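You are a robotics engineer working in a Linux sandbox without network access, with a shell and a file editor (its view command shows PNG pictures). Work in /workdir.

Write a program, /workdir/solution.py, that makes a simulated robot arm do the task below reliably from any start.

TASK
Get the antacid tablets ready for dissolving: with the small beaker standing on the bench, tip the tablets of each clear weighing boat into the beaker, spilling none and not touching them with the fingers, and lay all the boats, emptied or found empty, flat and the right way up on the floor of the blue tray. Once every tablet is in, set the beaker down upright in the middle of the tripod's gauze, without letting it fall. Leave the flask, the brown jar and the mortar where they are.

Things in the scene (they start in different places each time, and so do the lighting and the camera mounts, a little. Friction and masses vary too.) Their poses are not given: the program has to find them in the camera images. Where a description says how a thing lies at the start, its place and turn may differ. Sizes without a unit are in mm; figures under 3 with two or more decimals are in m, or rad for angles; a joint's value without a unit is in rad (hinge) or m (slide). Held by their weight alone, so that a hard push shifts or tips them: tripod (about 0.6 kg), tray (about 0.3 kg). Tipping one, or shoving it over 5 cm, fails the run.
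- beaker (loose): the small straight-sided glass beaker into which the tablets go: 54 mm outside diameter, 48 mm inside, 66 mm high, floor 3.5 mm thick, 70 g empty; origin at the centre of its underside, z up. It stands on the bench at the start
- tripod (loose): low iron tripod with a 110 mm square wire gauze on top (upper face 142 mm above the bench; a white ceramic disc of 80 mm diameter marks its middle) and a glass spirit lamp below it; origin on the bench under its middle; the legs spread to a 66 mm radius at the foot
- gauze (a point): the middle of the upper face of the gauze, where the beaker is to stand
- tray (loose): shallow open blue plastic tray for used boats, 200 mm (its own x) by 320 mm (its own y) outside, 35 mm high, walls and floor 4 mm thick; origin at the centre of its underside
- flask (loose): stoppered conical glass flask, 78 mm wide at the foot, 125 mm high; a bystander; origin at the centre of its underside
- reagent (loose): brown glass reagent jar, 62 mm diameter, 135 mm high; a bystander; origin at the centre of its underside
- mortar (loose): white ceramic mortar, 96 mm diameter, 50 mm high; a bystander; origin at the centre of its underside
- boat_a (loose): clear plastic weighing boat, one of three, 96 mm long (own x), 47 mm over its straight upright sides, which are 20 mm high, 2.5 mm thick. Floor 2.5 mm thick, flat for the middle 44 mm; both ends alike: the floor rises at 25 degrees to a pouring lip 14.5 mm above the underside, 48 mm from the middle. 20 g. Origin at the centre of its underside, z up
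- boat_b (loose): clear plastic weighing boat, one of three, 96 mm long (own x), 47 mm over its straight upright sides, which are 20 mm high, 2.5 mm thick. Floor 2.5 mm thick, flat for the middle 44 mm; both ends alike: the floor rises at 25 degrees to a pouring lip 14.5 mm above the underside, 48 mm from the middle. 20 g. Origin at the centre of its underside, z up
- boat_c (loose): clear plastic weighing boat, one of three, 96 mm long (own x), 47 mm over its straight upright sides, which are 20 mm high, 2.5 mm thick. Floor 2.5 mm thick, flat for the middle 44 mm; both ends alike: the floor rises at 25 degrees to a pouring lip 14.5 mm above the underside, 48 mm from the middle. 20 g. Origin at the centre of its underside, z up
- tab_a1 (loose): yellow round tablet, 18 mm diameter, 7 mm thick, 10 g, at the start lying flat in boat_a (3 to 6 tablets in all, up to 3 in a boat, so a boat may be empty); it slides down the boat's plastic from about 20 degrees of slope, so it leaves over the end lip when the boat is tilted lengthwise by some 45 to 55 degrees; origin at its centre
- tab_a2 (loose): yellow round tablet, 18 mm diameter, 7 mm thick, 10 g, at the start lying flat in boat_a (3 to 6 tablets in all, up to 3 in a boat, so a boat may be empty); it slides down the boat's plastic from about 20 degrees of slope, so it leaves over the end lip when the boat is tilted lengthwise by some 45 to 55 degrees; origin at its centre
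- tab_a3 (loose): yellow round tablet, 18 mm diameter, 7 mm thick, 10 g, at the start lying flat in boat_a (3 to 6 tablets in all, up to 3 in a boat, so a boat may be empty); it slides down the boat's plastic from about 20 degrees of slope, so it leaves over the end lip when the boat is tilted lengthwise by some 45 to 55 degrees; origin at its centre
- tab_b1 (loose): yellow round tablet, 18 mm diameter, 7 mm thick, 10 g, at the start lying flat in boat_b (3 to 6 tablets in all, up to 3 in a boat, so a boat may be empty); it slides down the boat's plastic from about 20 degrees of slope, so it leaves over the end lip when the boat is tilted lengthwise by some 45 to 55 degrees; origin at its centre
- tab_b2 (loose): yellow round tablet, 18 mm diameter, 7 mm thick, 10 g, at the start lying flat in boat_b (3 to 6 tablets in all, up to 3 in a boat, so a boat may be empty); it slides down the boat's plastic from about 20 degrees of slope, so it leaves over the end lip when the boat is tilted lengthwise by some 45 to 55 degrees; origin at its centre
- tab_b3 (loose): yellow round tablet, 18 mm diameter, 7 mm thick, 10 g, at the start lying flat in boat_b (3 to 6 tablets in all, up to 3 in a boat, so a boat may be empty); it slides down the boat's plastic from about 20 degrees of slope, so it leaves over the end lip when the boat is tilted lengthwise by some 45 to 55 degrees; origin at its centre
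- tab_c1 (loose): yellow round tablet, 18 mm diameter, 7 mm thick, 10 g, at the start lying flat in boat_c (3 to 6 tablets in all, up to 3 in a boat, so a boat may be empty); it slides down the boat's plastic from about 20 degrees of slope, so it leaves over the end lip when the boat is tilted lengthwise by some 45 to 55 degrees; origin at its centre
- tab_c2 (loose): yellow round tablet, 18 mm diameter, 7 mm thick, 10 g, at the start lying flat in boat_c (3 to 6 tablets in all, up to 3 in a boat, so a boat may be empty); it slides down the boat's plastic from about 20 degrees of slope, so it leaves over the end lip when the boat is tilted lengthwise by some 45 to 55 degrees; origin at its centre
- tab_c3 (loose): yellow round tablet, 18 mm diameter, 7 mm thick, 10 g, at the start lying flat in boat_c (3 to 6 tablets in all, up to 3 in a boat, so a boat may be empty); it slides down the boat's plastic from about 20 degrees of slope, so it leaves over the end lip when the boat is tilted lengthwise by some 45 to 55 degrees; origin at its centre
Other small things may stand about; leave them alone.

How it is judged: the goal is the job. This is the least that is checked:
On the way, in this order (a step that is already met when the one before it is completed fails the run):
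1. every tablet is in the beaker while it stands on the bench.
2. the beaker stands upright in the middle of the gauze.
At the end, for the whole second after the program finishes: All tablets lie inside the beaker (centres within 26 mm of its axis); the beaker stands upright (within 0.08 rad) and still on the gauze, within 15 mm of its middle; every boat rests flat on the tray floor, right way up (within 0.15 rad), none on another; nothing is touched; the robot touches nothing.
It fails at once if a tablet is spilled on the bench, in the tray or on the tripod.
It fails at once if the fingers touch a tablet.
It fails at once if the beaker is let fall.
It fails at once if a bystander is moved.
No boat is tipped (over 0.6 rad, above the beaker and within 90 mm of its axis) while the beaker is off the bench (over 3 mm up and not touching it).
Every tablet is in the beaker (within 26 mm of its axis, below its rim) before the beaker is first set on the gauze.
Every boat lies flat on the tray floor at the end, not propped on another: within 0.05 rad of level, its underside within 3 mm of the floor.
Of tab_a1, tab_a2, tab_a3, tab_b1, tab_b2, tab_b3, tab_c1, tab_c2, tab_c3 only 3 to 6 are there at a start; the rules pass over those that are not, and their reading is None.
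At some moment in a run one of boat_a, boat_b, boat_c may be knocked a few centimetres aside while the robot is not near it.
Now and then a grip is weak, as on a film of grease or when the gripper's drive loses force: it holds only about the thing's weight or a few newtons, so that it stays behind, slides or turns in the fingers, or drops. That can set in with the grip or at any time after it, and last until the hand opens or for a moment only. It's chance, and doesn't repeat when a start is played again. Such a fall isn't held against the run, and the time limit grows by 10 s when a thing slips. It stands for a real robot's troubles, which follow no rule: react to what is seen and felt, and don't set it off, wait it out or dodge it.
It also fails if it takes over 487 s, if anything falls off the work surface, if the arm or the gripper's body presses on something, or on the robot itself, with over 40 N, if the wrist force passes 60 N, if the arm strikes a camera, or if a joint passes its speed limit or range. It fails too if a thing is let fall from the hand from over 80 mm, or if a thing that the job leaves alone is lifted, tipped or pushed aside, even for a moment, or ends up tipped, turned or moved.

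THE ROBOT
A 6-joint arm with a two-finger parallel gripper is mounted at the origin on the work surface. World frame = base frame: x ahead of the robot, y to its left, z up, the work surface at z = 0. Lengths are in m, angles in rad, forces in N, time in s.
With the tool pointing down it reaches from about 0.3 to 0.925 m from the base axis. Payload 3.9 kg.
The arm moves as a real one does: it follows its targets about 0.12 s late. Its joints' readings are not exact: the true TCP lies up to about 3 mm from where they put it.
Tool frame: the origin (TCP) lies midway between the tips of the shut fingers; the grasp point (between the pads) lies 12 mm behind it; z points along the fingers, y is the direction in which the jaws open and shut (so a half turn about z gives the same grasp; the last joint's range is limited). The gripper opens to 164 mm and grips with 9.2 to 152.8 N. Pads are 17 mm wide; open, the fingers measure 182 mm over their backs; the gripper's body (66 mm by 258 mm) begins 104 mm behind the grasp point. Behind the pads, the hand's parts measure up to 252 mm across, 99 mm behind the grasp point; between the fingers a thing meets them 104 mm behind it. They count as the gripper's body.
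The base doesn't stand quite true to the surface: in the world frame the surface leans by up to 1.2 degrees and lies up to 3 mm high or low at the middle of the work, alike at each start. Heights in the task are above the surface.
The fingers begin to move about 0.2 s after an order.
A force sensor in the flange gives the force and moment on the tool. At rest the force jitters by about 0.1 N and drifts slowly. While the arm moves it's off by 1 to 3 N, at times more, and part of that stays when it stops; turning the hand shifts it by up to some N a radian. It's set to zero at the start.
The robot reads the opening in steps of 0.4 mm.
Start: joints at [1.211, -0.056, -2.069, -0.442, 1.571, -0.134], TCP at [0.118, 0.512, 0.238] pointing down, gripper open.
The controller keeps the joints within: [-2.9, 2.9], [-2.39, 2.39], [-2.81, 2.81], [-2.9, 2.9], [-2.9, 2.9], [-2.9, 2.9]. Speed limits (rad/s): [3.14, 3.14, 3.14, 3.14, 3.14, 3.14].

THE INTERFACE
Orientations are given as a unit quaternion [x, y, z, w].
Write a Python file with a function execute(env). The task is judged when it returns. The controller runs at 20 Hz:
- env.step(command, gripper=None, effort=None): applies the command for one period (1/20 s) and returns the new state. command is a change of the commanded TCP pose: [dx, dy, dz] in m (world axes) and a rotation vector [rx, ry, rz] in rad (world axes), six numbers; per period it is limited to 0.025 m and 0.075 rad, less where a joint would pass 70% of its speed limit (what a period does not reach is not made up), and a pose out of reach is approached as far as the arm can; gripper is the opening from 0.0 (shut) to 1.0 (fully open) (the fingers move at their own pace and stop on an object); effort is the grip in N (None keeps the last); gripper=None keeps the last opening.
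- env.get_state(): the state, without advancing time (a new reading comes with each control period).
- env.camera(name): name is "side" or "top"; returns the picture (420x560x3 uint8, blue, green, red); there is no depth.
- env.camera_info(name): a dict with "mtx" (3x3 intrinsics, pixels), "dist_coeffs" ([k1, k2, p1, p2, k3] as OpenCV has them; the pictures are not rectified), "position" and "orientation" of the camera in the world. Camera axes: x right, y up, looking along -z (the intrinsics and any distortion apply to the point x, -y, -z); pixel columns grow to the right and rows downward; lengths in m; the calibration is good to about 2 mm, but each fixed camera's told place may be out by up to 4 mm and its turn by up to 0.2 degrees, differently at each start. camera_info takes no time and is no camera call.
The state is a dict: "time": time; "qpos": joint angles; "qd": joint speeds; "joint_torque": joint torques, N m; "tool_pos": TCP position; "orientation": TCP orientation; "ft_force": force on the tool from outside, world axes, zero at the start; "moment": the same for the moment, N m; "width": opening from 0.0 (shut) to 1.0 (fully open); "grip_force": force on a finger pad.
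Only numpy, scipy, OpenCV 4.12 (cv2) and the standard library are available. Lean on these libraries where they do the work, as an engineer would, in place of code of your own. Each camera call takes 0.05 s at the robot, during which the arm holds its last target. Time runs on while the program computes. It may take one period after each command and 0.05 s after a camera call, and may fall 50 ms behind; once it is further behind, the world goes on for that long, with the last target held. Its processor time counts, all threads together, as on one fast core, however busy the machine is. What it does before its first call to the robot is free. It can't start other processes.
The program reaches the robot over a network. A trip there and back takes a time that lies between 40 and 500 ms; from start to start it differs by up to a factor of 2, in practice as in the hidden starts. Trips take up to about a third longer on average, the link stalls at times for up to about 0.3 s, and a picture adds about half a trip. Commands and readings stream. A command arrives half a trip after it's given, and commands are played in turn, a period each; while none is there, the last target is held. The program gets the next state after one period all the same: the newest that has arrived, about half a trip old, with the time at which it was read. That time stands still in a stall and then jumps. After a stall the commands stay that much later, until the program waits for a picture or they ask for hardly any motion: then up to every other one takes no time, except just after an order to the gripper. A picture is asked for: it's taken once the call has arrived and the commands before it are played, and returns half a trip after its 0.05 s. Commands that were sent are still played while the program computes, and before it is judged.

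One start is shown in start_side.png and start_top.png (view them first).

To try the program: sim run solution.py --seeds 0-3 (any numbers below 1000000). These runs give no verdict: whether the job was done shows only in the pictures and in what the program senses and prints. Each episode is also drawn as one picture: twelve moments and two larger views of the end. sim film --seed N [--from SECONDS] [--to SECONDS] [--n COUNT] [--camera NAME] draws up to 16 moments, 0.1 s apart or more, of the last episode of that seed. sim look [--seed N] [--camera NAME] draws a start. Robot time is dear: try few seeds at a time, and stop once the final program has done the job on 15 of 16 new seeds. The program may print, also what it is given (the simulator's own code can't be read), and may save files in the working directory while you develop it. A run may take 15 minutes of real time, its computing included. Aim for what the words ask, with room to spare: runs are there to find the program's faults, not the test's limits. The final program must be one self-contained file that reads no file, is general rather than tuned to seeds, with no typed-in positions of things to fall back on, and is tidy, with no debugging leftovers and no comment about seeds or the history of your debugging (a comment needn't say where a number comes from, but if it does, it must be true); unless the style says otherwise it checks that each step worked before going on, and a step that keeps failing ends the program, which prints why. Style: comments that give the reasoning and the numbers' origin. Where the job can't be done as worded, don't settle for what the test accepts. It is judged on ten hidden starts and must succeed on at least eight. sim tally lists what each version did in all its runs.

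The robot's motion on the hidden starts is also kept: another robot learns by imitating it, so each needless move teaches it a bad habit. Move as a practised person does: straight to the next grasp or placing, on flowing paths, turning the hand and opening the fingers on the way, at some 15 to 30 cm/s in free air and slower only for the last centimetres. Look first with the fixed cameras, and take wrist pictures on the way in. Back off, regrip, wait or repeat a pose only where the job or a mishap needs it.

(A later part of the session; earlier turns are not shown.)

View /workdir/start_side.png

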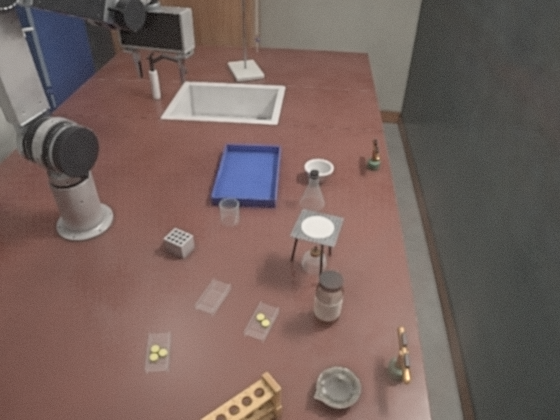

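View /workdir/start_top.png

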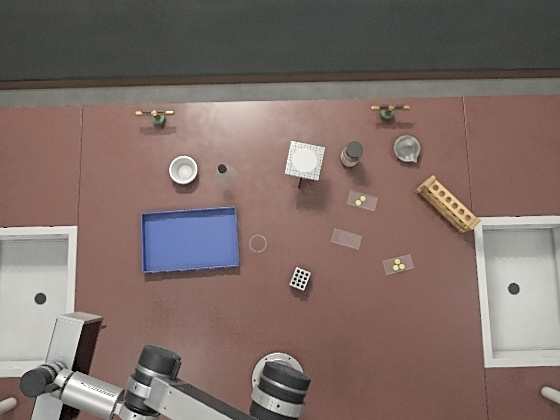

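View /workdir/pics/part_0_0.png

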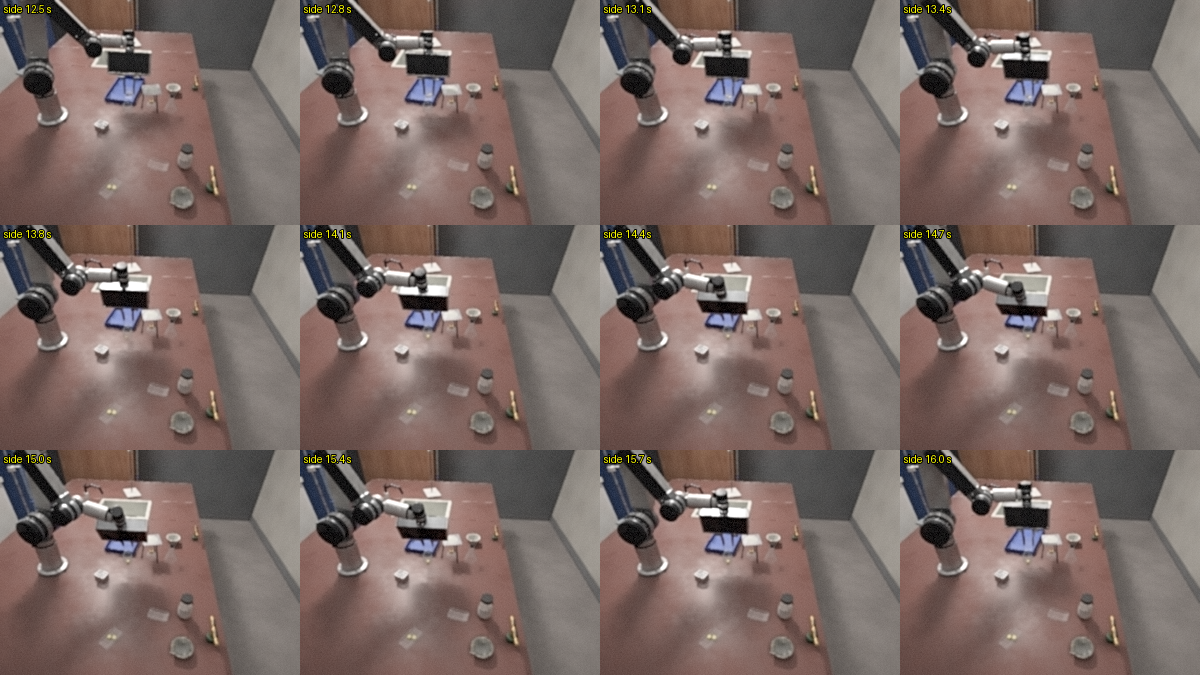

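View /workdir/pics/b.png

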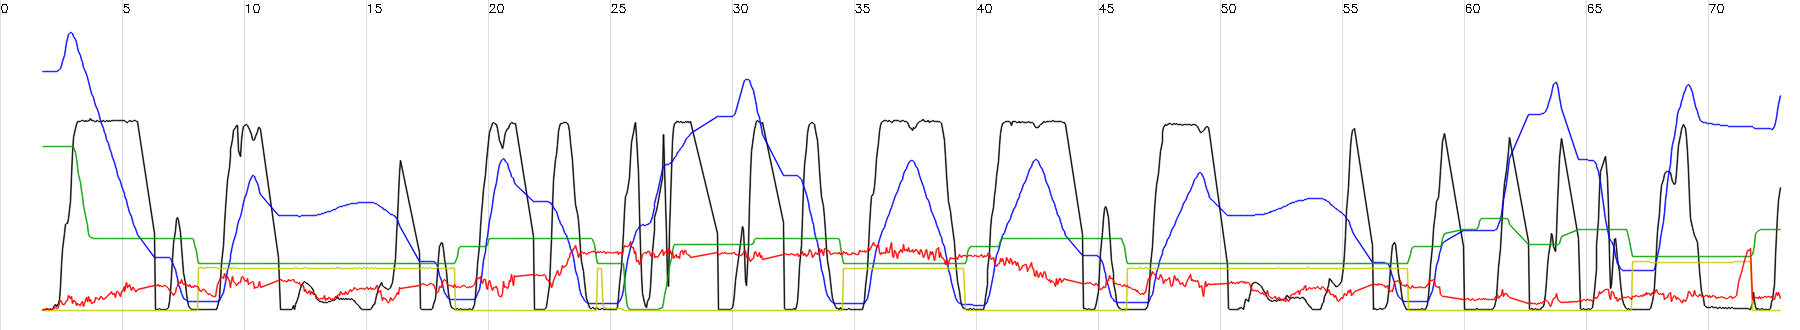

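```bash
cd /workdir; cat > ev.py <<'E'
import pickle,sys,glob,numpy as np
S,L,ti,si=pickle.load(open(sorted(glob.glob('logs/%s*'%sys.argv[1]))[-1],'rb'))
for a,k,r in L:
    if float(sys.argv[2])<r['time']<float(sys.argv[3]): print('%.2f z%.1f w%.1f F%.2f'%(r['time'],r['tool_pos'][2]*1e3,r['width']*164,r['grip_force']),r['ft_force'].round(1),'cmd %.1f'%(a[0][2]*1e3),k['gripper'])
E
python3 ev.py 001 24.2 26.3; python3 ev.py 001 70.6 72
```

```text
24.24 z6.6 w72.0 F0.00 [ 7.  -9.5  0.3] cmd 0.0 None
24.29 z6.5 w70.4 F0.00 [ 6.8 -9.4  0.2] cmd 0.0 None
24.34 z6.4 w65.0 F0.00 [ 6.6 -9.7  0.4] cmd 0.0 None
24.39 z6.4 w58.1 F0.00 [ 6.7 -9.4  0.3] cmd 0.0 None
24.44 z6.3 w51.2 F0.00 [ 6.8 -9.   0.4] cmd 0.0 None
24.49 z6.3 w47.0 F14.00 [ 6.7 -9.5  0.7] cmd 0.0 None
24.54 z6.3 w47.0 F14.00 [ 6.5 -9.5  0.8] cmd 0.0 None
24.59 z6.3 w47.0 F14.00 [ 6.6 -9.5  1.4] cmd 0.0 None
24.64 z6.3 w47.0 F14.00 [ 6.4 -9.6  1. ] cmd 0.0 None
24.69 z6.3 w47.0 F4.53 [ 6.5 -9.4  0.7] cmd 0.1 None
24.74 z6.2 w47.0 F0.95 [ 6.4 -9.7  0.5] cmd 0.2 None
24.79 z6.2 w47.0 F0.67 [ 6.4 -9.6  0.5] cmd 0.6 None
24.82 z6.2 w47.0 F0.65 [ 6.6 -9.3  0.2] cmd 1.3 None
24.90 z6.1 w47.0 F0.65 [ 6.6 -9.5  0.4] cmd 2.3 None
24.94 z6.1 w47.0 F0.65 [ 6.6 -9.4  0.2] cmd 3.6 None
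24.99 z6.1 w47.0 F0.65 [ 6.3 -9.5  0.4] cmd 5.0 None
25.04 z6.1 w47.0 F0.65 [ 6.5 -9.6  0.5] cmd 6.3 None
25.09 z6.1 w47.0 F0.65 [ 6.5 -9.3  0.2] cmd 7.1 None
25.14 z6.1 w47.0 F0.65 [ 6.5 -9.6  0.5] cmd 7.4 None
25.18 z6.1 w47.0 F0.65 [ 6.5 -9.4  0.4] cmd 7.1 None
25.24 z6.1 w47.0 F0.65 [ 6.5 -9.5  0.6] cmd 6.3 None
25.29 z6.2 w47.0 F0.65 [ 6.8 -9.5 -0.1] cmd 5.4 None
25.34 z7.1 w47.0 F0.65 [ 6.1 -9.3 -0.7] cmd 4.5 None
25.39 z8.8 w47.0 F0.65 [ 6.6 -9.4 -0.9] cmd 3.8 None
25.45 z12.4 w47.0 F0.65 [ 6.5 -9.3 -1.5] cmd 3.4 None
25.48 z15.3 w47.0 F0.65 [ 6.5 -9.  -1.6] cmd 3.3 None
25.53 z20.8 w46.6 F0.00 [  6.7 -10.2  -1.6] cmd 3.2 None
25.59 z28.9 w32.7 F0.00 [  7.4 -10.4  -1.6] cmd 3.2 None
25.64 z37.0 w18.1 F0.00 [  7.  -10.5   0.1] cmd 1.9 None
25.68 z42.0 w9.2 F0.00 [  6.8 -10.7   0.8] cmd 1.2 None
25.73 z49.0 w3.1 F0.00 [  6.3 -10.9   0.9] cmd 0.7 None
25.79 z57.1 w0.8 F0.00 [  7.1 -10.7   0.2] cmd 0.4 None
25.84 z62.1 w0.4 F0.00 [  7.5 -11.2   1.6] cmd 0.0 0.004693404851883457
25.88 z65.5 w0.4 F0.00 [  7.1 -10.2   0.6] cmd 0.0 None
25.94 z69.8 w0.4 F0.00 [  7.3 -10.2   0.3] cmd 0.1 None
25.99 z73.3 w0.4 F0.00 [ 5.6 -9.7  0.7] cmd 0.2 None
26.04 z76.5 w0.4 F0.00 [  5.6 -10.3   0.3] cmd 0.6 None
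26.09 z79.6 w0.4 F0.00 [ 5.3 -8.2  1.1] cmd 1.3 None
26.14 z81.9 w0.4 F0.00 [ 6.2 -7.6 -0.4] cmd 2.3 None
26.19 z83.6 w0.4 F0.00 [ 4.8 -7.7 -0. ] cmd 3.6 None
26.24 z84.5 w0.4 F0.00 [ 5.2 -8.1  1. ] cmd 5.0 None
26.29 z84.9 w0.4 F0.00 [ 6. -8. -0.] cmd 6.2 None
70.63 z184.5 w53.5 F16.00 [ 2.4 -0.3 -0.8] cmd -0.1 None
70.68 z184.4 w53.5 F16.00 [ 2.2 -0.6 -0.7] cmd -0.1 None
70.72 z184.3 w53.5 F16.00 [ 2.2 -0.6 -0.7] cmd -0.1 None
70.78 z184.1 w53.5 F16.00 [ 2.2 -0.6 -0.6] cmd -0.1 None
70.83 z184.0 w53.5 F16.00 [ 2.3 -0.6 -0.7] cmd -0.1 None
70.88 z183.8 w53.5 F16.00 [ 2.5 -0.8 -0.7] cmd -0.1 None
70.94 z183.6 w53.5 F16.00 [ 2.4 -0.8 -0.9] cmd -0.1 None
70.98 z183.5 w53.5 F16.00 [ 2.2 -0.5 -0.6] cmd -0.1 None
71.03 z183.4 w53.5 F16.00 [ 2.3 -0.9  0.2] cmd -0.1 None
71.08 z183.4 w53.5 F16.00 [ 1.9 -0.9  1.2] cmd -0.1 None
71.14 z183.4 w53.5 F16.00 [ 1.3 -0.7  2.5] cmd -0.1 None
71.18 z183.4 w53.5 F16.00 [ 1.4 -0.7  3.8] cmd 0.0 0.4878048780487805
71.24 z183.4 w53.5 F16.00 [ 1.3 -0.6  5.2] cmd 0.0 None
71.29 z183.4 w53.5 F16.01 [ 0.9 -0.9  6.7] cmd 0.0 None
71.33 z183.4 w53.5 F16.01 [ 0.8 -0.6  7.4] cmd 0.0 None
71.38 z183.4 w53.5 F16.01 [ 0.7 -0.6  8.2] cmd 0.0 None
71.42 z183.4 w53.5 F16.01 [ 0.8 -0.9  9.1] cmd 0.0 None
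71.48 z183.4 w53.5 F16.01 [ 0.6 -0.7  9.9] cmd 0.0 None
71.53 z183.4 w53.5 F16.01 [ 0.4 -0.8 11. ] cmd 0.0 None
71.59 z183.4 w53.5 F16.02 [ 0.  -0.9 11.8] cmd 0.0 None
71.64 z183.4 w53.5 F16.02 [ 0.  -0.8 11.8] cmd 0.0 None
71.69 z183.4 w53.5 F16.02 [ 0.3 -0.6 11.8] cmd 0.0 None
71.73 z183.4 w53.5 F16.02 [ 0.  -1.  12.2] cmd 0.0 None
71.78 z183.0 w55.0 F0.00 [ 2.  -0.6  0.7] cmd 0.0 None
71.83 z182.2 w59.7 F0.00 [ 1.9 -0.8 -0.2] cmd 0.0 None
71.87 z181.8 w65.0 F0.00 [ 2.2 -1.  -0.1] cmd 0.0 None
71.94 z181.4 w75.0 F0.00 [ 2.3 -0.6  0.4] cmd 0.0 None
71.97 z181.5 w77.7 F0.00 [ 2.4 -0.7  0.2] cmd 0.0 None
```

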